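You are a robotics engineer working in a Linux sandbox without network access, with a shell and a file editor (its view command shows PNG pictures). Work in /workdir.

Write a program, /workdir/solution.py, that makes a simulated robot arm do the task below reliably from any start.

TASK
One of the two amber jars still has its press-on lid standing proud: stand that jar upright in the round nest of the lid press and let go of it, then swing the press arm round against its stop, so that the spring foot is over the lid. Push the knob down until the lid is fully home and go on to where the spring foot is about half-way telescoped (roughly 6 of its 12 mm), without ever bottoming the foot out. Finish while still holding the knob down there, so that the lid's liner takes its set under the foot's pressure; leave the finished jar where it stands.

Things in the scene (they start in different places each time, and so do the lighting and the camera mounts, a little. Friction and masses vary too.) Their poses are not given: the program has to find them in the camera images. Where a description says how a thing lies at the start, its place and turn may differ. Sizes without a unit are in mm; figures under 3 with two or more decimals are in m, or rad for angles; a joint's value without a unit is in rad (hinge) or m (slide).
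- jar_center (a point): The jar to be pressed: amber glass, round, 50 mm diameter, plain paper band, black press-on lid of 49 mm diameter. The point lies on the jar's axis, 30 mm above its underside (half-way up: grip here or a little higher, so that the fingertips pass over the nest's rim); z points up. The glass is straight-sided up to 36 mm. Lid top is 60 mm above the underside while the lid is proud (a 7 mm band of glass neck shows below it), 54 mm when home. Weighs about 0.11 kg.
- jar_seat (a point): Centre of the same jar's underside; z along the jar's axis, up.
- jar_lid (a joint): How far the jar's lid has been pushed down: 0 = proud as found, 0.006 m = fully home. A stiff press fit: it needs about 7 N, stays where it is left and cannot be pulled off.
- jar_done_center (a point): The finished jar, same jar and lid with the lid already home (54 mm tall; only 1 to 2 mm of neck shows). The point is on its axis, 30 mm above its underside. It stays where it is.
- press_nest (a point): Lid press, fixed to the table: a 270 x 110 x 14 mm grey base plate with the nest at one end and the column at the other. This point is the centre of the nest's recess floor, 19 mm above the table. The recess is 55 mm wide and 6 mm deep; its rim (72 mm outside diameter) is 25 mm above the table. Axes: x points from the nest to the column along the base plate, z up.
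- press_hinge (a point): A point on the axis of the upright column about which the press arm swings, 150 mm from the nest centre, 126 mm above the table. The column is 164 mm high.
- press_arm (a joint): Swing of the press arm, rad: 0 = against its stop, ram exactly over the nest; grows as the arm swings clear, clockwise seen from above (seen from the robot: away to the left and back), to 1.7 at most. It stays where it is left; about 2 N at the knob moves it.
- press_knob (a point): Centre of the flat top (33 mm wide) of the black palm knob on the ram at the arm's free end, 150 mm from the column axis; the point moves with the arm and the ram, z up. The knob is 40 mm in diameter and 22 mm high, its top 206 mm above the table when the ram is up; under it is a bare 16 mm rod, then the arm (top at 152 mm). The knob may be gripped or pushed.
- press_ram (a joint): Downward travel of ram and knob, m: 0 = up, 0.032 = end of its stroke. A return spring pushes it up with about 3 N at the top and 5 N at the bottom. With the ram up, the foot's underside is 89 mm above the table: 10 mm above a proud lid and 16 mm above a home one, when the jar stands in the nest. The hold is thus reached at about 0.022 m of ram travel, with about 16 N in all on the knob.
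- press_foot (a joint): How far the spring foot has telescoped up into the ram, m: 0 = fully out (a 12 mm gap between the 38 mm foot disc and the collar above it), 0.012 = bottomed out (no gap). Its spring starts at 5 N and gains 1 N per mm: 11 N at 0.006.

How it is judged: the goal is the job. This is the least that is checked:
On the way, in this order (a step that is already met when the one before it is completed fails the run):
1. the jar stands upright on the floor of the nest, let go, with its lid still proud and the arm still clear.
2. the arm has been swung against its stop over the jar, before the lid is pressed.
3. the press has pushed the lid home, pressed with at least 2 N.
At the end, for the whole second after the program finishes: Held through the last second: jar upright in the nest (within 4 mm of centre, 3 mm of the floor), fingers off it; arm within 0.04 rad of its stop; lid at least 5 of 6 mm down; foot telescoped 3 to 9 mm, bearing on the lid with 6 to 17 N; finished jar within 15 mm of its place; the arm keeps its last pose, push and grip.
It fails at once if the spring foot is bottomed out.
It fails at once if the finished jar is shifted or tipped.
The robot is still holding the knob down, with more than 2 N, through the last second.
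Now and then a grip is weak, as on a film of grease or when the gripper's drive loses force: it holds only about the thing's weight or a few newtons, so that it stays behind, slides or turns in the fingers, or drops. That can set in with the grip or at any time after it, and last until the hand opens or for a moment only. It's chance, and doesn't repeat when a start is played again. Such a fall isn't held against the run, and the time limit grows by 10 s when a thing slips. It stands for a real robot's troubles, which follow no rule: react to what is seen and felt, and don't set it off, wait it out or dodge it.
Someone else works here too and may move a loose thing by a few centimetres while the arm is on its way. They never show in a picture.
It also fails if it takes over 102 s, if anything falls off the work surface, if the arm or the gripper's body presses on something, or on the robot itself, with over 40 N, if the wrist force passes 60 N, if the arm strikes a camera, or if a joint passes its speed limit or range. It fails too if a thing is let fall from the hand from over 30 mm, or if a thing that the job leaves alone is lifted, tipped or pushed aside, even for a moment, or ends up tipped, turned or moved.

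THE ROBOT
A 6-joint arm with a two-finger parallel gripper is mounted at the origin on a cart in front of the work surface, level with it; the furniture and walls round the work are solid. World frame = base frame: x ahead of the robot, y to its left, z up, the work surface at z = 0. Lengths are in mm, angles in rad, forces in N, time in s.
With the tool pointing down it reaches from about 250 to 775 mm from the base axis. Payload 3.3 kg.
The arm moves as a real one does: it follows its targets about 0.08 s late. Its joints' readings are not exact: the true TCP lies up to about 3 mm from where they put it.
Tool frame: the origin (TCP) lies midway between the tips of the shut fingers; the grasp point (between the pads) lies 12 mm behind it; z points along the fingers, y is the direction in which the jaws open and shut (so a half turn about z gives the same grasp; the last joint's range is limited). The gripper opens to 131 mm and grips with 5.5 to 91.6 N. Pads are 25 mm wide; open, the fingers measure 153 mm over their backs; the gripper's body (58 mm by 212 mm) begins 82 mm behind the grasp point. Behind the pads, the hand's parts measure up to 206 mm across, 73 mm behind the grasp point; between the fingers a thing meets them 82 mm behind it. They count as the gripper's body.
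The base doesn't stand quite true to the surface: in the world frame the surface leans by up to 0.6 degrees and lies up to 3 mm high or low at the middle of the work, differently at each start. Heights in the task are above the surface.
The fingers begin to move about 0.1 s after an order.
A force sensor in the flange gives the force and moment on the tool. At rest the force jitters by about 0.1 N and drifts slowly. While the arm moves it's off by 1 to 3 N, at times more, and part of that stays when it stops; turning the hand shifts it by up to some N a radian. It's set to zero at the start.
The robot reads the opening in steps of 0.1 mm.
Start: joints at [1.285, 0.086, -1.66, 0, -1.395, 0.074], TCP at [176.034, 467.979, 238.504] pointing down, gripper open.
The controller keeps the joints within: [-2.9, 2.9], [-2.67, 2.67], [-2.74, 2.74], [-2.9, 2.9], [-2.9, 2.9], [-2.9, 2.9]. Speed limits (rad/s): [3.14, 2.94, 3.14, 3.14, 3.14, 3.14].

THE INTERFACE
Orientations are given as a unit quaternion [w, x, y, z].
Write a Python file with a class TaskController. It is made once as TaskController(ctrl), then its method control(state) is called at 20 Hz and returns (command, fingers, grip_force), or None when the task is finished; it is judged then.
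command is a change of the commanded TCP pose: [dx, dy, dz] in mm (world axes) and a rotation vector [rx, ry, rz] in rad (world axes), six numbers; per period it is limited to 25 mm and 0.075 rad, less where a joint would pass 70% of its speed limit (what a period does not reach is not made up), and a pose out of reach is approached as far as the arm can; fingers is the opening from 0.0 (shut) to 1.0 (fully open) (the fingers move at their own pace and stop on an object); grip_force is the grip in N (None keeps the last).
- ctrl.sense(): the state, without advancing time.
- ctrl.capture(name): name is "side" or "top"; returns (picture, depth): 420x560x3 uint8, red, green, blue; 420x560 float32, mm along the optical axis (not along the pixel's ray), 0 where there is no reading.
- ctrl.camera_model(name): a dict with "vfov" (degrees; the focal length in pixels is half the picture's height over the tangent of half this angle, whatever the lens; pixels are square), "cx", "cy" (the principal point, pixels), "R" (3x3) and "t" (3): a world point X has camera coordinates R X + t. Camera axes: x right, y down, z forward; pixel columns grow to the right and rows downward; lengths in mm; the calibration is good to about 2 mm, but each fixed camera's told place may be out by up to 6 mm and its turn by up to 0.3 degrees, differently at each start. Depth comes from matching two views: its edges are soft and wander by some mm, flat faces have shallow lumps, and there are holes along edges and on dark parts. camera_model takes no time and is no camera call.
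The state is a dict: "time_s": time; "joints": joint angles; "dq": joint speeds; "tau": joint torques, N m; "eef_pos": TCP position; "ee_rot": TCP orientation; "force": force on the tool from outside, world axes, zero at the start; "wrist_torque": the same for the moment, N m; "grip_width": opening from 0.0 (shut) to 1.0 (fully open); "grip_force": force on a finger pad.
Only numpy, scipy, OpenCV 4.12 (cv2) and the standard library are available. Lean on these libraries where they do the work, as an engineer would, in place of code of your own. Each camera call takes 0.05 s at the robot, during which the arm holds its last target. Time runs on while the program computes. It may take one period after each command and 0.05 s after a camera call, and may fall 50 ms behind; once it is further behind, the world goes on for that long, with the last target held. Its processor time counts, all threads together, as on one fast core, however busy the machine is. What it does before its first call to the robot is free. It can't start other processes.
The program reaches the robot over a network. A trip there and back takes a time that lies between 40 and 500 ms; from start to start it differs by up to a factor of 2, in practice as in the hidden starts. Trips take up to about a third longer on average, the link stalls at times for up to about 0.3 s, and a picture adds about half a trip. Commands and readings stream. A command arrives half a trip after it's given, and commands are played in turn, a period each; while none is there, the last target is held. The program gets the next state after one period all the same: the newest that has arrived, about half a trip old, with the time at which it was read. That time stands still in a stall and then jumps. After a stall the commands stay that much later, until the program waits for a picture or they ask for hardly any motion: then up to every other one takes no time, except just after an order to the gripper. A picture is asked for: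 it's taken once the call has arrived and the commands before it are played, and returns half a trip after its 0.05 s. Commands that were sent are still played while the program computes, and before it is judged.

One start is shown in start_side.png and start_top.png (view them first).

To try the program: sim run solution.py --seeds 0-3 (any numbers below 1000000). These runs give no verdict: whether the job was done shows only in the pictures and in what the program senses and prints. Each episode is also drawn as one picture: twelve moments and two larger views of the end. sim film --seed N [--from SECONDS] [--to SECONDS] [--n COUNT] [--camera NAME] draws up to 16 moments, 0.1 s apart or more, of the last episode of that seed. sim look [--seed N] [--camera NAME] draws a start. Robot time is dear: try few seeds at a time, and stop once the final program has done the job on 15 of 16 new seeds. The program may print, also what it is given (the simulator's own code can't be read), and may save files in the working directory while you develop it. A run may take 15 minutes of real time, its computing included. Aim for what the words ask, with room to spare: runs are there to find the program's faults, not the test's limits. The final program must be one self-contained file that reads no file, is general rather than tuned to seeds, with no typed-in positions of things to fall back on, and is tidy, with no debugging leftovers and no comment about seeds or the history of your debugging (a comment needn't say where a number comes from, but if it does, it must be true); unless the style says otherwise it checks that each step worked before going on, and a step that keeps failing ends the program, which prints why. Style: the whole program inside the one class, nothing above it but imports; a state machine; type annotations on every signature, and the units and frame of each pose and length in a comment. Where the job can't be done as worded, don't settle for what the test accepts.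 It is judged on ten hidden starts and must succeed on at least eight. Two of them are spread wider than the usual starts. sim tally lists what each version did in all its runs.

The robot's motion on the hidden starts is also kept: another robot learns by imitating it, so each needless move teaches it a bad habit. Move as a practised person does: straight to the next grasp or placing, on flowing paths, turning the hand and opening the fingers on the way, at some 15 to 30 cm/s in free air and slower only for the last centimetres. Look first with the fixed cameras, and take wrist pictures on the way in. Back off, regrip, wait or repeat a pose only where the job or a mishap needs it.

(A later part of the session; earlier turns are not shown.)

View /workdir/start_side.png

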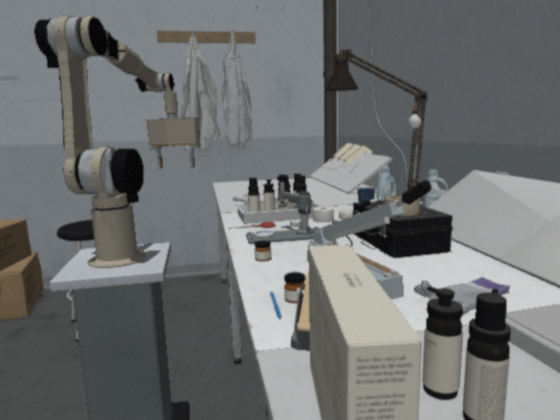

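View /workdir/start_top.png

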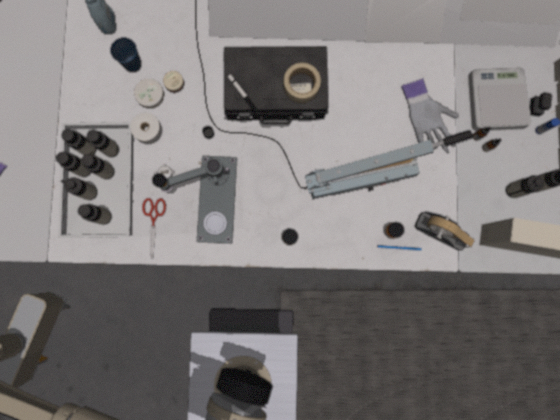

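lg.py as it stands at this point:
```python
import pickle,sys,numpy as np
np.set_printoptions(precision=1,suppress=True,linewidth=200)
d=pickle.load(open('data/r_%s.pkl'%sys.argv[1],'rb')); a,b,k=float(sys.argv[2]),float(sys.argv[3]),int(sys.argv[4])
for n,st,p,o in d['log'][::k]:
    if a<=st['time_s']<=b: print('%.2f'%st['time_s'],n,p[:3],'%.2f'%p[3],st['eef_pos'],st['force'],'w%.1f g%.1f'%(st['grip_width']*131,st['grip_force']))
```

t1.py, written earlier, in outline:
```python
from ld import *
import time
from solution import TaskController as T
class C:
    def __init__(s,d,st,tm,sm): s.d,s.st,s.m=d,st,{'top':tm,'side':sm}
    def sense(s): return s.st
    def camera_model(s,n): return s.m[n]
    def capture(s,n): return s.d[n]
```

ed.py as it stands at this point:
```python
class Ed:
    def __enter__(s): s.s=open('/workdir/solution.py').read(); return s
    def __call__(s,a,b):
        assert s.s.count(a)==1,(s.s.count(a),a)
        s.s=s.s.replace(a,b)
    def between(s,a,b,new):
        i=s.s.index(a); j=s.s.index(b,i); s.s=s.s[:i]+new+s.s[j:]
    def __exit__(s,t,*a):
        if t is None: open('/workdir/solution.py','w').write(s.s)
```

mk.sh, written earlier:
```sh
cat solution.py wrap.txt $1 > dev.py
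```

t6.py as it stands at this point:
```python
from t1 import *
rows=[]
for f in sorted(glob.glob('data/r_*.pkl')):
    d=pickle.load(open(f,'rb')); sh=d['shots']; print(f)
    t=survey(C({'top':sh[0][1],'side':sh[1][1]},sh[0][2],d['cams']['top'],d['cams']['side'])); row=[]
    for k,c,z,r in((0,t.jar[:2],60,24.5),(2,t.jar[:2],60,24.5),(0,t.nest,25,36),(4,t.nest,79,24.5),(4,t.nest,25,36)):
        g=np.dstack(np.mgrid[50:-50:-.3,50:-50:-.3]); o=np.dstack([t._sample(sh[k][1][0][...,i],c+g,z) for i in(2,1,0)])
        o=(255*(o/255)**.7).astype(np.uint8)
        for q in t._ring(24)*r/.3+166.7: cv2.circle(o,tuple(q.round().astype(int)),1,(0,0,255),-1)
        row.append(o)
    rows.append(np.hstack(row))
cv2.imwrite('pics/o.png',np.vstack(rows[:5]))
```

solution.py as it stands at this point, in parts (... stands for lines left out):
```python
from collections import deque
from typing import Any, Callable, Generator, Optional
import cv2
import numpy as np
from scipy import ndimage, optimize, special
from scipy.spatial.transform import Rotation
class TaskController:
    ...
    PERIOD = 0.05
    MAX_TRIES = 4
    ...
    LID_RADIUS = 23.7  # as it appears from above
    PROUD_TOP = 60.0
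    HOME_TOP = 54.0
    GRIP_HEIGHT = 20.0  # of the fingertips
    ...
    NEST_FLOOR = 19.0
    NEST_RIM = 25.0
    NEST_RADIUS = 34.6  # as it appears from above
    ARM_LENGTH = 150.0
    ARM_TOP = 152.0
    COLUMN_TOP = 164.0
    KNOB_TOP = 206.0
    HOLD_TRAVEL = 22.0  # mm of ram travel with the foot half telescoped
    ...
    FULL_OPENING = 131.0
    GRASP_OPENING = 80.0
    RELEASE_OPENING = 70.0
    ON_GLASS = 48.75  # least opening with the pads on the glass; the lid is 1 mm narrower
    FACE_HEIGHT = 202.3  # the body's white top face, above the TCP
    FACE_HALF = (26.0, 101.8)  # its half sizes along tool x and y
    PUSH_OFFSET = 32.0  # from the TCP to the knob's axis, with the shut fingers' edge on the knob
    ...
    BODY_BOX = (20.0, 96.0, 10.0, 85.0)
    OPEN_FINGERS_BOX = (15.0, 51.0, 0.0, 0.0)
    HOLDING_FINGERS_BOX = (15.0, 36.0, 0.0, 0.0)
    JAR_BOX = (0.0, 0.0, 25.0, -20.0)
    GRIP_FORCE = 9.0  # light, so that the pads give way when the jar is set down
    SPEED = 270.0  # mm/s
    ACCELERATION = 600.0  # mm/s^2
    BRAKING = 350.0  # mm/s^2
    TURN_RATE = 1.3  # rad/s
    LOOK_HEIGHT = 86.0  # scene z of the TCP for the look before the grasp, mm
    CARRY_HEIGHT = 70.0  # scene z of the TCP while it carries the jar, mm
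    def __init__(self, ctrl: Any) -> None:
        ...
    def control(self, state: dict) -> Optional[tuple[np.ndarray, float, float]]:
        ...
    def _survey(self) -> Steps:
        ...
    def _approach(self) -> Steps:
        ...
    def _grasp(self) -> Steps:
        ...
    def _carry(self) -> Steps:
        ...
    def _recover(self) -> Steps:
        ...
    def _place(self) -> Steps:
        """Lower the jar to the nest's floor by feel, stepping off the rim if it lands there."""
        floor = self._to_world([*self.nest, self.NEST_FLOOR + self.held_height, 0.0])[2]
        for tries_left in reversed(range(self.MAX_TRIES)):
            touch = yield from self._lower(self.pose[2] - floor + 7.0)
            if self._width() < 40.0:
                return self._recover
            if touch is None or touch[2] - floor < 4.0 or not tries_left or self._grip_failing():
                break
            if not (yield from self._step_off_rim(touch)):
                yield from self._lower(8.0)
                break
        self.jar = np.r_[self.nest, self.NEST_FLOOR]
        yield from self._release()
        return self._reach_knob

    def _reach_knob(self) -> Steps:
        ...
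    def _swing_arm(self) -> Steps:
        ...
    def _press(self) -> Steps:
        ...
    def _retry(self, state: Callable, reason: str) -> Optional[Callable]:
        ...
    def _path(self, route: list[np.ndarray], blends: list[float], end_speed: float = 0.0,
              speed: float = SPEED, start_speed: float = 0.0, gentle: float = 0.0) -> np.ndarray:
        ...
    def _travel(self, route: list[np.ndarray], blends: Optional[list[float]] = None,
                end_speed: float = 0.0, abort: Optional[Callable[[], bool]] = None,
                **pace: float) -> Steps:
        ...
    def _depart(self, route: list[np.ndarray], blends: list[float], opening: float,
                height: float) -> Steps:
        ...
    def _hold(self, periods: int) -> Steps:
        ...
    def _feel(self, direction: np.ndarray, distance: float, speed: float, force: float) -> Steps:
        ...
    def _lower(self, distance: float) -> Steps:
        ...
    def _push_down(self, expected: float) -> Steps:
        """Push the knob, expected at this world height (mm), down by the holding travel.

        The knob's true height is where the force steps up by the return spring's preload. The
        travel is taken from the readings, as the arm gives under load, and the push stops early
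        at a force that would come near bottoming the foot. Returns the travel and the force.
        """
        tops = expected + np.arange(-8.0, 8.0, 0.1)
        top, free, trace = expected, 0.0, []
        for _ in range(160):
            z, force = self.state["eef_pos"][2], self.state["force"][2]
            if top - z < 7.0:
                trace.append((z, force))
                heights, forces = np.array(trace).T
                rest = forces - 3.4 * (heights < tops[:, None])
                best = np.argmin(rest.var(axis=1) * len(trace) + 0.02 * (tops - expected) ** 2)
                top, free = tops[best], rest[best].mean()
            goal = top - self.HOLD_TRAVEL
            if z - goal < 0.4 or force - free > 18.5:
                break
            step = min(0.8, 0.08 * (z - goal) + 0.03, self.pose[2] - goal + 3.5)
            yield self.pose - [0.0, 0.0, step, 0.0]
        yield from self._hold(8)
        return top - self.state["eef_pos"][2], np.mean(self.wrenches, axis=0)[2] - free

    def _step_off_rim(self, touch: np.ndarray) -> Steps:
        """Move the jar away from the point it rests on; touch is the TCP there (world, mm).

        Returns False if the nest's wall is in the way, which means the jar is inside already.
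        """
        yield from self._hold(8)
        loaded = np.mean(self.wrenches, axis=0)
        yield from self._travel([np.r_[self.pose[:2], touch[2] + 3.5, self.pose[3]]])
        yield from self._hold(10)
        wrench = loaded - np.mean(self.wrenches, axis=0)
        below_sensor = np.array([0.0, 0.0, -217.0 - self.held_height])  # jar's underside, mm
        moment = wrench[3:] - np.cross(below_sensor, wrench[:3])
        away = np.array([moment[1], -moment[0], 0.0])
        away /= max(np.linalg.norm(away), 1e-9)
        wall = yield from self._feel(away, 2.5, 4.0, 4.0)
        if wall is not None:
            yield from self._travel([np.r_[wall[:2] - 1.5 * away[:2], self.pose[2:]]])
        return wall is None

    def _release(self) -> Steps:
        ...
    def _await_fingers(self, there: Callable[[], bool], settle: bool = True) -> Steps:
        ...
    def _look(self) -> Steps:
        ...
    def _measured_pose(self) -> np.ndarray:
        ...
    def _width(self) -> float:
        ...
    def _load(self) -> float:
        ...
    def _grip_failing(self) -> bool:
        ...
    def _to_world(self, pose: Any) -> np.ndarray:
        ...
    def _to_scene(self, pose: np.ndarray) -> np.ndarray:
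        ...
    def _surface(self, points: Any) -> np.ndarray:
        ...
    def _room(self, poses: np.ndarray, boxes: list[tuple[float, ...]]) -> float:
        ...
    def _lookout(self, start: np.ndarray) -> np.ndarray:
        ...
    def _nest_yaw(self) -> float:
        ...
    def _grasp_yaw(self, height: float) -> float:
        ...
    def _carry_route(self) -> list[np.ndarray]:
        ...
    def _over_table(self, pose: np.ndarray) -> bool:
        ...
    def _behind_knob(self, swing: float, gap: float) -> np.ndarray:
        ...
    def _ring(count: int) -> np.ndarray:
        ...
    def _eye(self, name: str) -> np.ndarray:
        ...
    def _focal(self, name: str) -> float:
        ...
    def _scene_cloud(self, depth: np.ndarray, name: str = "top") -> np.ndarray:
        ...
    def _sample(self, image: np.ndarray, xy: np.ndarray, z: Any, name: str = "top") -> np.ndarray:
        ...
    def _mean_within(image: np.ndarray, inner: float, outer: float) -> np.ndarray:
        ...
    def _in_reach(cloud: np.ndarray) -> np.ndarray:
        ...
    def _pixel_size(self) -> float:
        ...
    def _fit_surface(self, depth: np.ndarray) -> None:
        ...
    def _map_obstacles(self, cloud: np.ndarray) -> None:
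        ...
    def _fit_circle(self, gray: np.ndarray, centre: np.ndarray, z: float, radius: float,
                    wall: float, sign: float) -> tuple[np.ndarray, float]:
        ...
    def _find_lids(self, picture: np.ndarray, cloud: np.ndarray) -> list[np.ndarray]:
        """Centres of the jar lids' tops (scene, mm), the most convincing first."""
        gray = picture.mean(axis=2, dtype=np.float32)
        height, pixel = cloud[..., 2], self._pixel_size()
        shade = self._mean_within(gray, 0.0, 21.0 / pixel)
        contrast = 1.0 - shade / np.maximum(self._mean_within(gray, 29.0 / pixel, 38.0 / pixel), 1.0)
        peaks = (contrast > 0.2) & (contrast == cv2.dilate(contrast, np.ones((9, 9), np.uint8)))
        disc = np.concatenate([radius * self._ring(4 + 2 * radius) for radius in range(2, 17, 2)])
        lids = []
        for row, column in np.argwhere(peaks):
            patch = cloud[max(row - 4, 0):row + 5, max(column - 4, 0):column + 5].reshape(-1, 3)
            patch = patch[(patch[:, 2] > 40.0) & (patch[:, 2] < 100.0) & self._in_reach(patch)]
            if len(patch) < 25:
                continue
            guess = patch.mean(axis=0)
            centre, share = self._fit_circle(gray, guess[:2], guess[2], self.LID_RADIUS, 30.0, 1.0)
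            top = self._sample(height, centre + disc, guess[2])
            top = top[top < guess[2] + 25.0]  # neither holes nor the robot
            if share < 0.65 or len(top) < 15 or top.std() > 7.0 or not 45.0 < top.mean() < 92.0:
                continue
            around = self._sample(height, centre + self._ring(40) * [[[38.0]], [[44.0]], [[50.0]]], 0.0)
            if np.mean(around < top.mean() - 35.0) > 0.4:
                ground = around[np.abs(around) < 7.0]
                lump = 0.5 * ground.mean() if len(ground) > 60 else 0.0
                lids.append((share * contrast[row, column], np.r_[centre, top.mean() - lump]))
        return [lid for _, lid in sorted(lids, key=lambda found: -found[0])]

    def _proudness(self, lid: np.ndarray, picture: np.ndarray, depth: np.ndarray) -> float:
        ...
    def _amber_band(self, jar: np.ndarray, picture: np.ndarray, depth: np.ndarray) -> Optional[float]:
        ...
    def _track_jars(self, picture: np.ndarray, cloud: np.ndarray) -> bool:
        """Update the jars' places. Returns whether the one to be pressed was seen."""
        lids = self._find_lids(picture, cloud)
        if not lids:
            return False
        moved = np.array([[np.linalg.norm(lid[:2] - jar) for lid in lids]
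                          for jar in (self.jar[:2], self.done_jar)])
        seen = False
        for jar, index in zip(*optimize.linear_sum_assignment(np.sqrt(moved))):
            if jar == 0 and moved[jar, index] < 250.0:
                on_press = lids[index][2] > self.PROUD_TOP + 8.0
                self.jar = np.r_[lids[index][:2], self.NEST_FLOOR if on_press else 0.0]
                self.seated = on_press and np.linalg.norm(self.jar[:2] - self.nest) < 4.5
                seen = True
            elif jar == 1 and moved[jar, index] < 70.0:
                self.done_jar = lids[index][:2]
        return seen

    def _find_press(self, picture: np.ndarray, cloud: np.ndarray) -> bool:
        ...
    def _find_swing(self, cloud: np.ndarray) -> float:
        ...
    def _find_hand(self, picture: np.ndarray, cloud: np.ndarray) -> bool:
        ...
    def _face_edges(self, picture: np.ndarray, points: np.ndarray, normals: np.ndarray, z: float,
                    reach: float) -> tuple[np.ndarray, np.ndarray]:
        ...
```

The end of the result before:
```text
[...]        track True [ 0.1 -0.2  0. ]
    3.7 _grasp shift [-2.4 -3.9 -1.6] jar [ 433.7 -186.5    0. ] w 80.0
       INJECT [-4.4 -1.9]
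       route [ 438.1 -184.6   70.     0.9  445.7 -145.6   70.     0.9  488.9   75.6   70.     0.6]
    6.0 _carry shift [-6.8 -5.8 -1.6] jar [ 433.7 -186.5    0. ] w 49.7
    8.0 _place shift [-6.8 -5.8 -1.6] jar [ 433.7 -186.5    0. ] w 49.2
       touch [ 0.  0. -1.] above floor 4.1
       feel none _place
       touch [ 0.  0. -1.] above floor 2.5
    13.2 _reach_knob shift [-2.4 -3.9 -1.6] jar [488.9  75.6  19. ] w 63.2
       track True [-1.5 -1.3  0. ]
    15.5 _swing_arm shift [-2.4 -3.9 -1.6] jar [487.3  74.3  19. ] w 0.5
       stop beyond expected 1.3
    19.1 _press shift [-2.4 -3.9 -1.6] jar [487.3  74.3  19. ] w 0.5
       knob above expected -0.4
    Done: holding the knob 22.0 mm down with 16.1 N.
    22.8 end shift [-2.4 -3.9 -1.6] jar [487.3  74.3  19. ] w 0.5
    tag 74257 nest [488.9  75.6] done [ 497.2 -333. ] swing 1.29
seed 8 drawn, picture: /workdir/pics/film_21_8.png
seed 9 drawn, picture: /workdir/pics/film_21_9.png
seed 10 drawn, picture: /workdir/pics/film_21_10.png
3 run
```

```bash
cd /workdir; sed -i 's/touch\[2\] - floor < 4.0/touch[2] - floor < 4.5/' solution.py
sed -i 's/e=4.8/e=7.0/' f_rim.txt
cat > f_slip.txt <<'E'
_c=TaskController.control
def control(s,st):
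    out=_c(s,st)
    if out is None: return out
    if s.last=='_carry' and not hasattr(s,'k'): s.k=0
    if hasattr(s,'k'):
        s.k+=1
        if A<=s.k<B: return out[0],51.5/131,out[2]
    return out
TaskController.control=control
E
sh mk.sh f_rim.txt; sim run dev.py --seeds 11
sh mk.sh f_slip.txt; echo "A,B=1,10" >> dev.py; sim run dev.py --seeds 12
sh mk.sh f_slip.txt; echo "A,B=1,7" >> dev.py; sim run dev.py --seeds 13
sh mk.sh f_slip.txt; echo "A,B=18,23" >> dev.py; sim run dev.py --seeds 14
```

```text
seed 11: ran (19.04 s, 0.31 s of it while the program computed)
  peaks (forces smoothed over 0.04 s; joint_speed as a share of its limit): {'wrist_N': 18.0, 'joint_speed': 0.44}
  printed:
       lookout rel [-42.7  64.   86. ]
    0.0 _approach shift [0.  0.  1.3] jar [486.5 -71.4   0. ] w 131.0
       track True [-0.   0.8  0. ]
    3.4 _grasp shift [ 4.7 -2.  -2.2] jar [486.5 -70.5   0. ] w 80.0
       INJECT [-6.3  3.1]
       route [492.7 -73.7  70.    0.9 489.  -51.5  70.    0.9 467.5  74.5  70.    0.6]
    5.5 _carry shift [-1.5  1.1 -2.2] jar [486.5 -70.5   0. ] w 49.5
    7.2 _place shift [-1.5  1.1 -2.2] jar [486.5 -70.5   0. ] w 49.5
       touch [ 0.  0. -1.] above floor 2.3
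    8.8 _reach_knob shift [ 4.7 -2.  -2.2] jar [467.5  74.5  19. ] w 63.3
       track True [-3.6 -1.1  0. ]
    11.0 _swing_arm shift [ 4.7 -2.  -2.2] jar [463.9  73.4  19. ] w 0.5
       stop beyond expected -1.4
    13.9 _press shift [ 4.7 -2.  -2.2] jar [463.9  73.4  19. ] w 0.5
       knob above expected -0.6
    Done: holding the knob 22.7 mm down with 16.4 N.
    17.6 end shift [ 4.7 -2.  -2.2] jar [463.9  73.4  19. ] w 0.5
    tag 71732 nest [467.5  74.5] done [ 441.6 -363.7] swing 1.16
seed 11 drawn, picture: /workdir/pics/film_22_11.png
1 run
seed 12: ran (25.87 s, 0.42 s of it while the program computed)
  peaks (forces smoothed over 0.04 s; joint_speed as a share of its limit): {'wrist_N': 18.24, 'joint_speed': 0.45}
  printed:
       lookout rel [-24.2 112.   86. ]
    0.0 _approach shift [0.  0.  0.1] jar [ 404.6 -293.7    0. ] w 131.0
       track True [-0.2 -0.   0. ]
    3.9 _grasp shift [-1.7 -4.6  1.8] jar [ 404.4 -293.7    0. ] w 80.0
       route [ 404.4 -293.7   70.     0.9  540.9 -171.7   70.     0.8  447.3   43.3   70.     0.6]
    6.2 _carry shift [-1.7 -4.6  1.8] jar [ 404.4 -293.7    0. ] w 49.6
    6.7 _recover shift [-1.7 -4.6  1.8] jar [ 404.4 -293.7    0. ] w 51.5
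    Trying again: the jar slipped in the fingers.
       lookout rel [-23.3 111.5  86. ]
    7.0 _approach shift [-1.7 -4.6  1.8] jar [ 400.7 -291.6    0. ] w 33.5
       track True [ 2.4 -0.2  0. ]
    8.3 _grasp shift [-1.5 -4.3  1.5] jar [ 403.1 -291.8    0. ] w 80.0
       route [ 403.1 -291.8   70.     0.9  539.9 -172.1   70.     0.8  447.3   43.3   70.     0.6]
    10.5 _carry shift [-1.5 -4.3  1.5] jar [ 403.1 -291.8    0. ] w 49.5
    13.0 _place shift [-1.5 -4.3  1.5] jar [ 403.1 -291.8    0. ] w 49.5
       touch [ 0.  0. -1.] above floor -2.1
    14.9 _reach_knob shift [-1.5 -4.3  1.5] jar [447.3  43.3  19. ] w 64.3
       track True [-0.1 -0.1  0. ]
    17.1 _swing_arm shift [-1.5 -4.3  1.5] jar [447.1  43.2  19. ] w 0.5
       stop beyond expected 1.3
    20.6 _press shift [-1.5 -4.3  1.5] jar [447.1  43.2  19. ] w 0.5
       knob above expected -0.6
    Done: holding the knob 22.0 mm down with 14.9 N.
    24.4 end shift [-1.5 -4.3  1.5] jar [447.1  43.2  19. ] w 0.5
    tag 86948 nest [447.3  43.3] done [ 429.4 -158. ] swing 1.22
seed 12 drawn, picture: /workdir/pics/film_23_12.png
1 run
seed 13: ran (27.67 s, 0.59 s of it while the program computed)
  peaks (forces smoothed over 0.04 s; joint_speed as a share of its limit): {'wrist_N': 18.49, 'joint_speed': 0.44}; upsets: ['jar was moved 32 mm at 2.7 s']
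  printed:
       lookout rel [-49.6  51.3  86. ]
    0.0 _approach shift [ 0.   0.  -5.8] jar [556.4 -36.3   0. ] w 131.0
       track True [-17.6 -26.4   0. ]
    3.6 _grasp shift [-6.2 -4.2 -6. ] jar [538.7 -62.8   0. ] w 80.0
       route [538.7 -62.8  70.    0.9 523.5 -36.8  70.    0.9 437.  110.3  70.    0.7]
    5.7 _carry shift [-6.2 -4.2 -6. ] jar [538.7 -62.8   0. ] w 49.7
    6.3 _recover shift [-6.2 -4.2 -6. ] jar [538.7 -62.8   0. ] w 51.5
       touch [ 0.  0. -1.] above floor 14.6
    Trying again: the jar slipped in the fingers.
       lookout rel [-45.   56.1  86. ]
    10.1 _approach shift [-6.2 -4.2 -6. ] jar [535.7 -57.7   0. ] w 57.0
       track True [ 0.1 -0.3  0. ]
    11.2 _grasp shift [-6.5 -3.7 -6. ] jar [535.9 -58.    0. ] w 80.0
       route [535.9 -58.   70.    0.9 521.  -32.8  70.    0.9 437.  110.3  70.    0.7]
    13.3 _carry shift [-6.5 -3.7 -6. ] jar [535.9 -58.    0. ] w 49.7
    15.0 _place shift [-6.5 -3.7 -6. ] jar [535.9 -58.    0. ] w 49.7
       touch [ 0.  0. -1.] above floor -0.5
    16.9 _reach_knob shift [-6.5 -3.7 -6. ] jar [437.  110.3  19. ] w 56.1
       track True [ 1.5 -1.1  0. ]
    19.1 _swing_arm shift [-6.5 -3.7 -6. ] jar [438.5 109.3  19. ] w 0.5
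       stop beyond expected 0.0
    22.6 _press shift [-6.5 -3.7 -6. ] jar [438.5 109.3  19. ] w 0.5
       knob above expected -0.0
    Done: holding the knob 23.2 mm down with 16.9 N.
    26.2 end shift [-6.5 -3.7 -6. ] jar [438.5 109.3  19. ] w 0.5
    tag 49373 nest [437.  110.3] done [ 496.6 -320.6] swing 1.16
seed 13 drawn, picture: /workdir/pics/film_24_13.png
1 run
seed 14: ran (25.89 s, 0.49 s of it while the program computed)
  peaks (forces smoothed over 0.04 s; joint_speed as a share of its limit): {'wrist_N': 18.75, 'joint_speed': 0.49}
  printed:
       lookout rel [-26.1 117.5  86. ]
    0.0 _approach shift [ 0.   0.  -2.4] jar [ 410.2 -312.2    0. ] w 131.0
       track True [0.  0.4 0. ]
    3.9 _grasp shift [-0.6 -6.  -3. ] jar [ 410.2 -311.8    0. ] w 80.0
       route [ 410.2 -311.8   70.     1.1  528.5 -146.    70.     1.   448.9   49.    70.     0.9]
    6.2 _carry shift [-0.6 -6.  -3. ] jar [ 410.2 -311.8    0. ] w 49.6
    7.6 _recover shift [-0.6 -6.  -3. ] jar [ 410.2 -311.8    0. ] w 50.6
    Trying again: the jar slipped in the fingers.
       lookout rel [-46.5  86.8  86. ]
    7.9 _approach shift [-0.6 -6.  -3. ] jar [ 501.  -174.9    0. ] w 1.9
       track True [-16.9 -24.6   0. ]
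    8.9 _grasp shift [-0.3 -7.6 -4.1] jar [ 484.1 -199.5    0. ] w 80.0
       route [ 484.1 -199.5   70.    -0.1  513.6 -122.6   70.     0.2  448.9   49.    70.     0.9]
    11.5 _carry shift [-0.3 -7.6 -4.1] jar [ 484.1 -199.5    0. ] w 49.5
    13.5 _place shift [-0.3 -7.6 -4.1] jar [ 484.1 -199.5    0. ] w 49.2
       touch [ 0.  0. -1.] above floor 0.6
    15.2 _reach_knob shift [-0.3 -7.6 -4.1] jar [448.9  49.   19. ] w 64.3
       track True [-0.9 -1.4  0. ]
    17.4 _swing_arm shift [-0.3 -7.6 -4.1] jar [447.9  47.6  19. ] w 0.5
       stop beyond expected -1.2
    20.8 _press shift [-0.3 -7.6 -4.1] jar [447.9  47.6  19. ] w 0.5
       knob above expected -0.0
    Done: holding the knob 22.8 mm down with 17.5 N.
    24.5 end shift [-0.3 -7.6 -4.1] jar [447.9  47.6  19. ] w 0.5
    tag 50703 nest [448.9  49. ] done [ 425.5 -135.1] swing 1.36
seed 14 drawn, picture: /workdir/pics/film_25_14.png
1 run
```

```bash
cd /workdir; python3 lg.py 71732 7.2 9.1 2; python3 lg.py 71732 14.6 18 2;echo;  python3 lg.py 49373 6.1 10.3 3; python3 lg.py 49373 23.4 27 2; cat > t10.py <<'E'
from t1 import *
import sys
row=[]
for tag in sys.argv[1:]:
    d=pickle.load(open('data/r_%s.pkl'%tag,'rb')); sh=d['shots']
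    t=T(C({'top':sh[0][1],'side':sh[1][1]},sh[0][2],d['cams']['top'],d['cams']['side']))
    try: next(t.steps)
    except StopIteration: pass
    print(t._find_lids(sh[-1][1][0],t._scene_cloud(sh[-1][1][1])))
    g=np.dstack(np.mgrid[50:-50:-.3,50:-50:-.3]); o=np.dstack([t._sample(sh[-1][1][0][...,i],t.nest+g,79) for i in(2,1,0)]).astype(np.uint8)
    for q in t._ring(24)*24.5/.3+166.7: cv2.circle(o,tuple(q.round().astype(int)),1,(0,0,255),-1)
    row.append(o)
cv2.imwrite('pics/o.png',np.hstack(row))
E
python3 t10.py 71732 74257 56708 86948; sim film --seed 11 --from 8 --to 11 --n 4 --camera side
```

View /workdir/pics/o.png

```text
7.29 _place [466.   75.6  45. ] 0.60 [468.9  77.3  61. ] [-0.3  0.4  0.2] w49.5 g9.0
7.39 _place [466.   75.6  45. ] 0.60 [466.9  76.8  51.5] [-0.9  0.8 -2. ] w49.5 g9.0
7.48 _place [466.   75.6  44. ] 0.60 [465.5  76.5  46.2] [-1.2  0.2 -1.9] w49.5 g9.0
7.59 _place [466.   75.6  43. ] 0.60 [465.6  76.5  45.2] [-0.5  0.3 -0.6] w49.5 g9.0
7.69 _place [466.   75.6  42. ] 0.60 [465.9  76.6  45.2] [-0.8  0.4 -0.5] w49.5 g9.0
7.78 _place [466.   75.6  41.5] 0.60 [466.7  76.8  45.1] [-0.3  0.1 -0.3] w49.5 g9.0
7.88 _place [466.   75.6  40.5] 0.60 [466.5  76.7  43.9] [-0.8  0.2 -0.7] w49.5 g9.0
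7.99 _place [466.   75.6  39.5] 0.60 [466.1  76.5  42.4] [-0.7  0.2 -0.7] w49.5 g9.0
8.09 _place [466.   75.6  38.5] 0.60 [466.1  76.2  41.6] [-0.8  0.2 -0.4] w49.5 g9.0
8.19 _place [466.   75.6  37.5] 0.60 [466.2  76.   40.7] [-0.6  0.1 -0.7] w49.5 g9.0
8.28 _place [466.   75.6  36.5] 0.60 [466.1  75.9  39.8] [-0.3 -0.4 -0.3] w49.5 g9.0
8.38 _place [466.   75.6  35.5] 0.60 [466.1  75.9  38.7] [-0.9 -0.1 -0.2] w49.5 g9.0
8.49 _place [466.   75.6  35.5] 0.60 [466.5  75.9  38. ] [-0.5 -0.4 10.1] w49.5 g9.0
8.59 _place [466.   75.6  35.5] 0.60 [467.   75.9  37.6] [-1.5 -1.1 11. ] w49.5 g9.0
8.68 _place [466.   75.6  35.5] 0.60 [467.3  75.9  37.2] [-1.  -1.6 11.3] w49.5 g9.1
8.79 _reach_knob [466.   75.6  36.3] 0.60 [466.5  75.7  36.2] [-1.2  0.2  0.2] w63.3 g0.0
8.88 _reach_knob [466.   75.6  42. ] 0.60 [466.   75.6  35.7] [-0.7 -0.1  0.2] w69.1 g0.0
8.98 _reach_knob [466.   75.6  53.5] 0.60 [466.   75.6  35.7] [-0.5  0.3  0.3] w69.8 g0.0
9.08 _reach_knob [466.   75.6  70.8] 0.60 [466.   75.6  35.7] [-0.2  0.3 -0.3] w70.0 g0.0
14.69 _press [472.9  75.4 215.4] 1.36 [480.4 104.7 217.7] [-0.5  2.1  1.7] w0.5 g0.0
14.79 _press [472.3  72.5 210.6] 1.36 [478.8  93.2 219.6] [0.6 0.5 1. ] w0.5 g0.0
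14.90 _press [472.3  72.5 207.3] 1.36 [474.4  80.  217.8] [0.  0.9 0.7] w0.5 g0.0
14.99 _press [472.3  72.5 205.7] 1.36 [471.2  72.9 214.9] [-0.5 -1.4  0.7] w0.5 g0.0
15.09 _press [472.3  72.5 204.1] 1.36 [471.4  71.8 210.9] [0.2 0.5 0.1] w0.5 g0.0
15.11 _press [472.3  72.5 202.5] 1.36 [471.5  71.8 210.5] [ 0.4 -0.3  0. ] w0.5 g0.0
15.30 _press [472.3  72.5 200.9] 1.36 [472.4  72.  207.1] [ 0.3 -0.2  0.5] w0.5 g0.0
15.38 _press [472.3  72.5 199.3] 1.36 [472.4  72.  206.2] [-0.2  0.1  0.4] w0.5 g0.0
15.49 _press [472.3  72.5 197.7] 1.36 [472.7  72.1 204.8] [ 0.1 -0.   0.5] w0.5 g0.0
15.60 _press [472.3  72.5 196.1] 1.36 [472.5  72.  202.6] [0.3 0.3 0.6] w0.5 g0.0
15.70 _press [472.3  72.5 194.5] 1.36 [472.4  72.  201. ] [-0.5 -0.2  4.1] w0.5 g1.6
15.80 _press [472.3  72.5 192.9] 1.36 [472.5  72.  199.5] [-0.9 -0.6  4.3] w0.5 g1.7
15.89 _press [472.3  72.5 191.3] 1.36 [472.4  72.  197.9] [-1.2 -1.2  4.5] w0.5 g1.7
16.00 _press [472.3  72.5 189.7] 1.36 [472.5  72.  196.1] [-0.6 -0.7  3.8] w0.5 g1.8
16.09 _press [472.3  72.5 188.1] 1.36 [472.5  72.  194.6] [-0.9 -0.6  4. ] w0.5 g1.9
16.20 _press [472.3  72.5 186.5] 1.36 [472.5  72.  193. ] [-1.1 -1.3  4.5] w0.5 g1.9
16.30 _press [472.3  72.5 184.9] 1.36 [472.5  72.  191.4] [-1.8 -1.6  9.9] w0.5 g4.9
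16.40 _press [472.3  72.5 183.3] 1.36 [472.5  72.  190.3] [-3.2 -1.4 11.3] w0.5 g5.5
16.50 _press [472.3  72.5 181.8] 1.36 [472.5  72.  188.9] [-3.7 -2.  12.3] w0.5 g5.9
16.60 _press [472.3  72.5 180.4] 1.36 [472.5  72.  187.3] [-3.8 -1.9 12.4] w0.5 g6.0
16.69 _press [472.3  72.5 179.3] 1.36 [472.5  72.  185.9] [-4.  -2.1 12.9] w0.5 g6.1
16.80 _press [472.3  72.5 178.5] 1.36 [472.5  72.  184.2] [-3.8 -2.5 12.3] w0.5 g6.2
16.90 _press [472.3  72.5 177.9] 1.36 [472.5  72.  182.7] [-3.7 -1.8 13.8] w0.5 g6.6
16.99 _press [472.3  72.5 177.5] 1.36 [472.5  72.  181.7] [-3.9 -2.4 14.5] w0.5 g7.2
17.07 _press [472.3  72.5 177.2] 1.36 [472.5  72.  180.9] [-4.6 -2.8 15.5] w0.5 g7.6
17.20 _press [472.3  72.5 177.1] 1.36 [472.6  72.  180.1] [-4.9 -3.2 16.1] w0.5 g8.0
17.28 _press [472.3  72.5 177.1] 1.36 [472.5  72.  179.7] [-5.2 -3.  16.8] w0.5 g8.2
17.38 _press [472.3  72.5 177.1] 1.36 [472.5  72.  179.3] [-5.4 -2.9 16.8] w0.5 g8.4
17.50 _press [472.3  72.5 177.1] 1.36 [472.6  72.  179.1] [-5.2 -3.  16.9] w0.5 g8.5
17.57 end [472.3  72.5 177.1] 1.36 [472.6  72.  179.1] [-5.1 -2.9 17. ] w0.5 g8.5

6.18 _carry [530.  -62.5  67.5] 0.94 [528.4 -66.6  30. ] [ 0.9  1.5 -1.6] w51.5 g0.1
6.33 _recover [529.6 -61.9  69.1] 0.94 [531.4 -66.   55.9] [ 0.2 -0.  -0.2] w47.7 g9.1
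6.48 _recover [529.6 -61.9  69.1] 0.94 [531.2 -61.9  70.9] [ 0.7  1.  -0.2] w47.6 g9.0
6.63 _recover [529.6 -61.9  66.3] 0.94 [531.1 -61.3  71.6] [ 0.9  0.7 -1.5] w47.6 g9.0
6.78 _recover [529.6 -61.9  62.5] 0.94 [531.  -61.3  71.6] [ 0.8  0.4 -1.8] w47.6 g9.0
6.93 _recover [529.6 -61.9  62.5] 0.94 [530.  -61.3  68.1] [ 0.   1.1 -1.5] w47.6 g9.0
7.07 _recover [529.6 -61.9  62.5] 0.94 [529.6 -61.3  64.9] [ 0.6  0.1 -1.1] w47.6 g9.0
7.23 _recover [529.6 -61.9  61.9] 0.94 [529.6 -61.3  63.2] [ 0.8  0.8 -1.4] w47.6 g9.0
7.38 _recover [529.6 -61.9  61.3] 0.94 [529.8 -61.3  63. ] [ 0.9  0.4 -0.9] w47.6 g9.0
7.53 _recover [529.6 -61.9  60.8] 0.94 [529.8 -61.3  62.6] [ 0.5  0.3 -0.6] w47.6 g9.0
7.68 _recover [529.6 -61.9  60.2] 0.94 [529.7 -61.3  61.7] [ 0.4  0.8 -1. ] w47.6 g9.0
7.83 _recover [529.6 -61.9  59.6] 0.94 [529.7 -61.3  61.2] [ 0.7  0.8 -0.9] w47.6 g9.0
7.97 _recover [529.6 -61.9  59. ] 0.94 [529.7 -61.3  60.6] [ 0.6  0.7 -1. ] w47.6 g9.0
8.13 _recover [529.6 -61.9  58.4] 0.94 [529.7 -61.3  60. ] [ 0.5  0.8 -0.8] w47.6 g9.0
8.28 _recover [529.6 -61.9  57.8] 0.94 [529.7 -61.3  59.4] [ 0.2  0.9 -1.1] w47.6 g9.0
8.43 _recover [529.6 -61.9  57.2] 0.94 [529.7 -61.3  58.8] [ 0.8  0.9 -0.8] w47.6 g9.0
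8.58 _recover [529.6 -61.9  56.6] 0.94 [529.7 -61.3  58.2] [ 0.8  0.9 -1. ] w47.6 g9.0
8.71 _recover [529.6 -61.9  56. ] 0.94 [529.7 -61.6  57.7] [ 0.4  0.5 -0.8] w47.6 g9.0
8.88 _recover [529.6 -61.9  55.4] 0.94 [529.7 -61.7  57. ] [ 0.2  0.7 -1. ] w47.6 g9.0
9.03 _recover [529.6 -61.9  54.8] 0.94 [529.7 -61.7  56.3] [ 0.8  0.6 -1.2] w47.6 g9.0
9.16 _recover [529.6 -61.9  54.2] 0.94 [529.7 -61.7  55.8] [ 0.7  0.7 -1.1] w47.6 g9.0
9.33 _recover [529.6 -61.9  53.6] 0.94 [529.7 -61.7  55.1] [ 0.5  0.5 -1.4] w47.6 g9.0
9.48 _recover [529.6 -61.9  53. ] 0.94 [529.7 -61.7  54.5] [ 0.3  0.7 -1.2] w47.6 g9.0
9.62 _recover [529.6 -61.9  52.4] 0.94 [529.7 -61.8  54. ] [ 0.5  0.7 -0.9] w47.6 g9.0
9.78 _recover [529.6 -61.9  52.2] 0.94 [529.8 -61.8  53.6] [0.2 0.9 2.9] w47.6 g9.0
9.93 _recover [529.6 -61.9  52.2] 0.94 [530.1 -61.8  53.4] [-0.5  1.2  7.5] w47.6 g9.0
10.07 _approach [529.6 -61.9  53.1] 0.94 [530.  -61.8  53. ] [0.5 1.  0.3] w57.0 g0.0
10.24 _approach [529.6 -61.9  63.4] 0.94 [529.7 -61.8  52.5] [0.6 0.7 0.4] w69.7 g0.0
23.43 _press [430.6 107.  217.7] 1.44 [435.5 142.  215.5] [ 0.6 -0.4 -0.8] w0.5 g0.0
23.53 _press [430.5 106.6 212.9] 1.44 [434.8 136.6 221.4] [0.2 0.4 0.4] w0.5 g0.0
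23.63 _press [430.5 106.6 210.9] 1.44 [434.9 125.1 223.8] [ 1.1 -0.5  0.4] w0.5 g0.0
23.71 _press [430.5 106.6 209.3] 1.44 [432.9 115.9 222.9] [ 1.  -0.9  0.3] w0.5 g0.0
23.71 _press [430.5 106.6 207.7] 1.44 [432.9 115.9 222.9] [ 1.  -0.9  0.3] w0.5 g0.0
23.93 _press [430.5 106.6 206.1] 1.44 [429.8 105.9 214.7] [-0.3 -0.9 -0.5] w0.5 g0.0
24.01 _press [430.5 106.6 204.5] 1.44 [430.1 106.1 213.4] [ 0.5 -0.6  0.1] w0.5 g0.0
24.13 _press [430.5 106.6 202.9] 1.44 [430.8 106.3 211.3] [ 0.1 -0.1  0.1] w0.5 g0.0
24.23 _press [430.5 106.6 201.3] 1.44 [430.8 106.3 209. ] [0.4 0.  0.1] w0.5 g0.0
24.33 _press [430.5 106.6 199.7] 1.44 [430.7 106.3 206.9] [0.6 0.1 0.2] w0.5 g0.0
24.43 _press [430.5 106.6 198.1] 1.44 [430.7 106.3 205.3] [-0.6 -0.3  3.7] w0.5 g1.6
24.53 _press [430.5 106.6 196.5] 1.44 [430.7 106.3 203.8] [-1.  -0.4  3.6] w0.5 g1.7
24.63 _press [430.5 106.6 194.9] 1.44 [430.7 106.3 202. ] [-1.  -0.3  3.4] w0.5 g1.8
24.71 _press [430.5 106.6 193.3] 1.44 [430.7 106.3 200.7] [-1.5 -0.2  3.5] w0.5 g1.8
24.83 _press [430.5 106.6 191.7] 1.44 [430.7 106.3 198.6] [-1.9  0.1  4.2] w0.5 g1.9
24.93 _press [430.5 106.6 190.1] 1.44 [430.7 106.3 197. ] [-2.1  0.5  4.2] w0.5 g2.0
25.02 _press [430.5 106.6 188.5] 1.44 [430.7 106.3 195.8] [-3.3  0.4  9.8] w0.5 g4.9
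25.13 _press [430.5 106.6 186.9] 1.44 [430.7 106.3 194.5] [-4.2  0.1 11.8] w0.5 g5.6
25.23 _press [430.5 106.6 185.4] 1.44 [430.7 106.3 193.2] [-5.  -0.4 12.3] w0.5 g5.9
25.32 _press [430.5 106.6 184.2] 1.44 [430.7 106.3 191.6] [-4.7  0.4 12.3] w0.5 g6.0
25.43 _press [430.5 106.6 183.3] 1.44 [430.7 106.3 189.9] [-4.9 -0.2 12.7] w0.5 g6.1
25.52 _press [430.5 106.6 182.6] 1.44 [430.7 106.3 188.4] [-5.3 -0.2 12.9] w0.5 g6.2
25.62 _press [430.5 106.6 182.1] 1.44 [430.7 106.3 187. ] [-5.2 -0.3 13.7] w0.5 g6.7
25.72 _press [430.5 106.6 181.8] 1.44 [430.7 106.3 185.9] [-5.2 -1.2 14.7] w0.5 g7.3
25.83 _press [430.5 106.6 181.7] 1.44 [430.6 106.3 184.9] [-5.8 -1.2 16.3] w0.5 g7.8
25.93 _press [430.5 106.6 181.7] 1.44 [430.6 106.3 184.3] [-5.9 -1.2 16.7] w0.5 g8.1
26.02 _press [430.5 106.6 181.7] 1.44 [430.6 106.3 183.9] [-6.  -0.9 17. ] w0.5 g8.3
26.13 _press [430.5 106.6 181.7] 1.44 [430.6 106.3 183.5] [-6.1 -1.  16.9] w0.5 g8.5
26.23 end [430.5 106.6 181.7] 1.44 [430.6 106.3 183.5] [-6.1 -1.  17.1] w0.5 g8.5
[array([ 441.6, -363.7,   51.5]), array([463.9,  73.4,  78.6])]
[array([ 497.2, -333. ,   53.4]), array([487.3,  74.3,  76.1])]
[array([ 431.1, -173.4,   53.3]), array([431.7, -62.6,  76.5])]
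[array([ 429.4, -158. ,   52.6]), array([447.1,  43.2,  77.4]), array([ 606.8, -349.5,   53. ])]
picture: /workdir/pics/part_0_11.png
```

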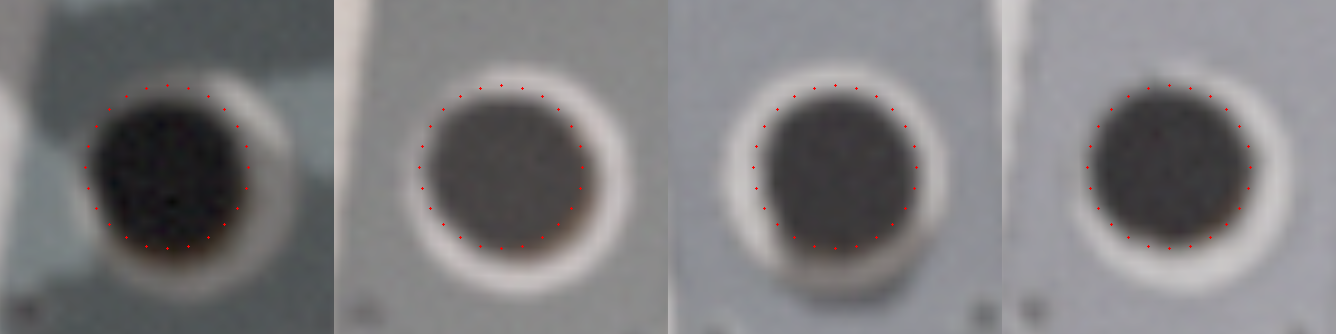

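```bash
cd /workdir; python3 - <<'E'
from ed import Ed
with Ed() as r:
    r("            if np.mean(around < top.mean() - 35.0) > 0.4:\n","            around = around[around < top.mean() + 60.0]\n            if len(around) > 40 and np.mean(around < top.mean() - 35.0) > 0.72:\n")
    r("moved[jar, index] < 250.0","moved[jar, index] < 150.0")
    r("self._feel(away, 2.5,","self._feel(away, 3.5,")
    r("z - goal < 0.4 or","z - goal < 0.8 or")
    r("goal + 3.5)","goal + 2.8)")
E
cat > t11.py <<'E'
from t1 import *
for f in sorted(glob.glob('data/r_*.pkl')):
    d=pickle.load(open(f,'rb')); sh=d['shots']
    t=T(C({'top':sh[0][1],'side':sh[1][1]},sh[0][2],d['cams']['top'],d['cams']['side'])); t._fit_surface(sh[0][1][1])
    L=t._find_lids(sh[0][1][0],t._scene_cloud(sh[0][1][1]))
    print(f[7:12],[len(t._find_lids(s[1][0],t._scene_cloud(s[1][1]))) for s in sh if s[0]=='top'],[('%.1f'%l[2],t._amber_band(l[:2],*sh[1][1]),round(t._proudness(l,*sh[1][1]))) for l in L])
E
OMP_NUM_THREADS=1 python3 t11.py
sed -i 's/e=7.0/e=9.0/' f_rim.txt; cat >> f_rim.txt <<'E'
    def _behind_knob(s,a,g):
        r=super()._behind_knob(a,g)
        if not s.tries and a<0.6: r[2]+=28*min(1,(0.6-a)/0.2)
        return r
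E
sh mk.sh f_rim.txt; sim run dev.py --seeds 15
```

```text
49373 [2, 2, 2, 2] [('59.5', 20.0, 22), ('51.6', 14.5, -29)]
50703 [2, 1, 2, 2] [('54.3', 15.25, -18), ('55.1', 19.5, 10)]
51938 [2, 1, 1, 2] [('53.0', 14.0, -26), ('57.8', 19.5, 17)]
56708 [2, 1, 2] [('58.2', 17.25, 5), ('52.8', 14.75, -25)]
57466 [2, 2, 1, 2] [('52.4', 14.5, -27), ('58.1', 19.0, 15)]
60763 [2, 2, 1, 2] [('54.4', 14.0, -22), ('57.3', 19.0, 13)]
61329 [2, 2, 1, 2] [('52.9', 14.0, -26), ('59.7', None, 7)]
62559 [2, 2, 1, 2, 2] [('59.9', 19.25, 21), ('52.4', 14.0, -27)]
63545 [2, 1, 1, 2] [('59.4', 19.5, 21), ('52.0', 14.75, -27)]
65075 [2, 2, 2] [('53.7', 14.0, -24), ('58.8', 19.25, 18)]
71732 [2, 2, 2] [('51.7', 13.25, -29), ('60.6', 19.0, 22)]
74257 [2, 2, 2] [('52.6', 13.0, -27), ('57.3', 19.0, 13)]
86033 [2, 1, 1, 2] [('57.2', 19.0, 13), ('53.7', None, -9)]
86948 [2, 1, 1, 2] [('53.5', None, -9), ('60.7', 19.5, 25)]
90654 [2, 2, 1, 2] [('49.7', 15.25, -30), ('59.3', 19.0, 18)]
seed 15: ran (27.92 s, 0.44 s of it while the program computed)
  peaks (forces smoothed over 0.04 s; joint_speed as a share of its limit): {'wrist_N': 16.73, 'joint_speed': 0.38}
  printed:
       lookout rel [-30.2  49.2  86. ]
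    0.0 _approach shift [0.  0.  3.5] jar [436.5 -36.6   0. ] w 131.0
       track True [0.5 0.5 0. ]
    3.2 _grasp shift [-1.5 -4.9 -1. ] jar [437.  -36.1   0. ] w 80.0
       INJECT [-2.4 -8.7]
       route [439.4 -27.4  70.    0.9 438.2  -1.4  70.    0.9 431.2 145.8  70.    0.6]
    5.2 _carry shift [ -3.9 -13.6  -1. ] jar [437.  -36.1   0. ] w 49.7
    6.8 _place shift [ -3.9 -13.6  -1. ] jar [437.  -36.1   0. ] w 49.7
       touch [ 0.  0. -1.] above floor 2.3
    8.4 _reach_knob shift [-1.5 -4.9 -1. ] jar [431.2 145.8  19. ] w 59.1
       track True [-2.  -3.3  0. ]
    10.7 _swing_arm shift [-1.5 -4.9 -1. ] jar [429.2 142.6  19. ] w 0.5
       feel none _swing_arm
    Trying again: the press arm did not come to its stop.
    18.6 _reach_knob shift [-1.5 -4.9 -1. ] jar [429.2 142.6  19. ] w 0.5
    20.3 _swing_arm shift [-1.5 -4.9 -1. ] jar [429.2 142.6  19. ] w 0.5
       stop beyond expected 2.1
    22.9 _press shift [-1.5 -4.9 -1. ] jar [429.2 142.6  19. ] w 0.5
       knob above expected 0.8
    Done: holding the knob 21.6 mm down with 15.9 N.
    26.5 end shift [-1.5 -4.9 -1. ] jar [429.2 142.6  19. ] w 0.5
    tag 56022 nest [431.2 145.8] done [ 467. -317.] swing 0.47
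seed 15 drawn, picture: /workdir/pics/film_26_15.png
1 run
```

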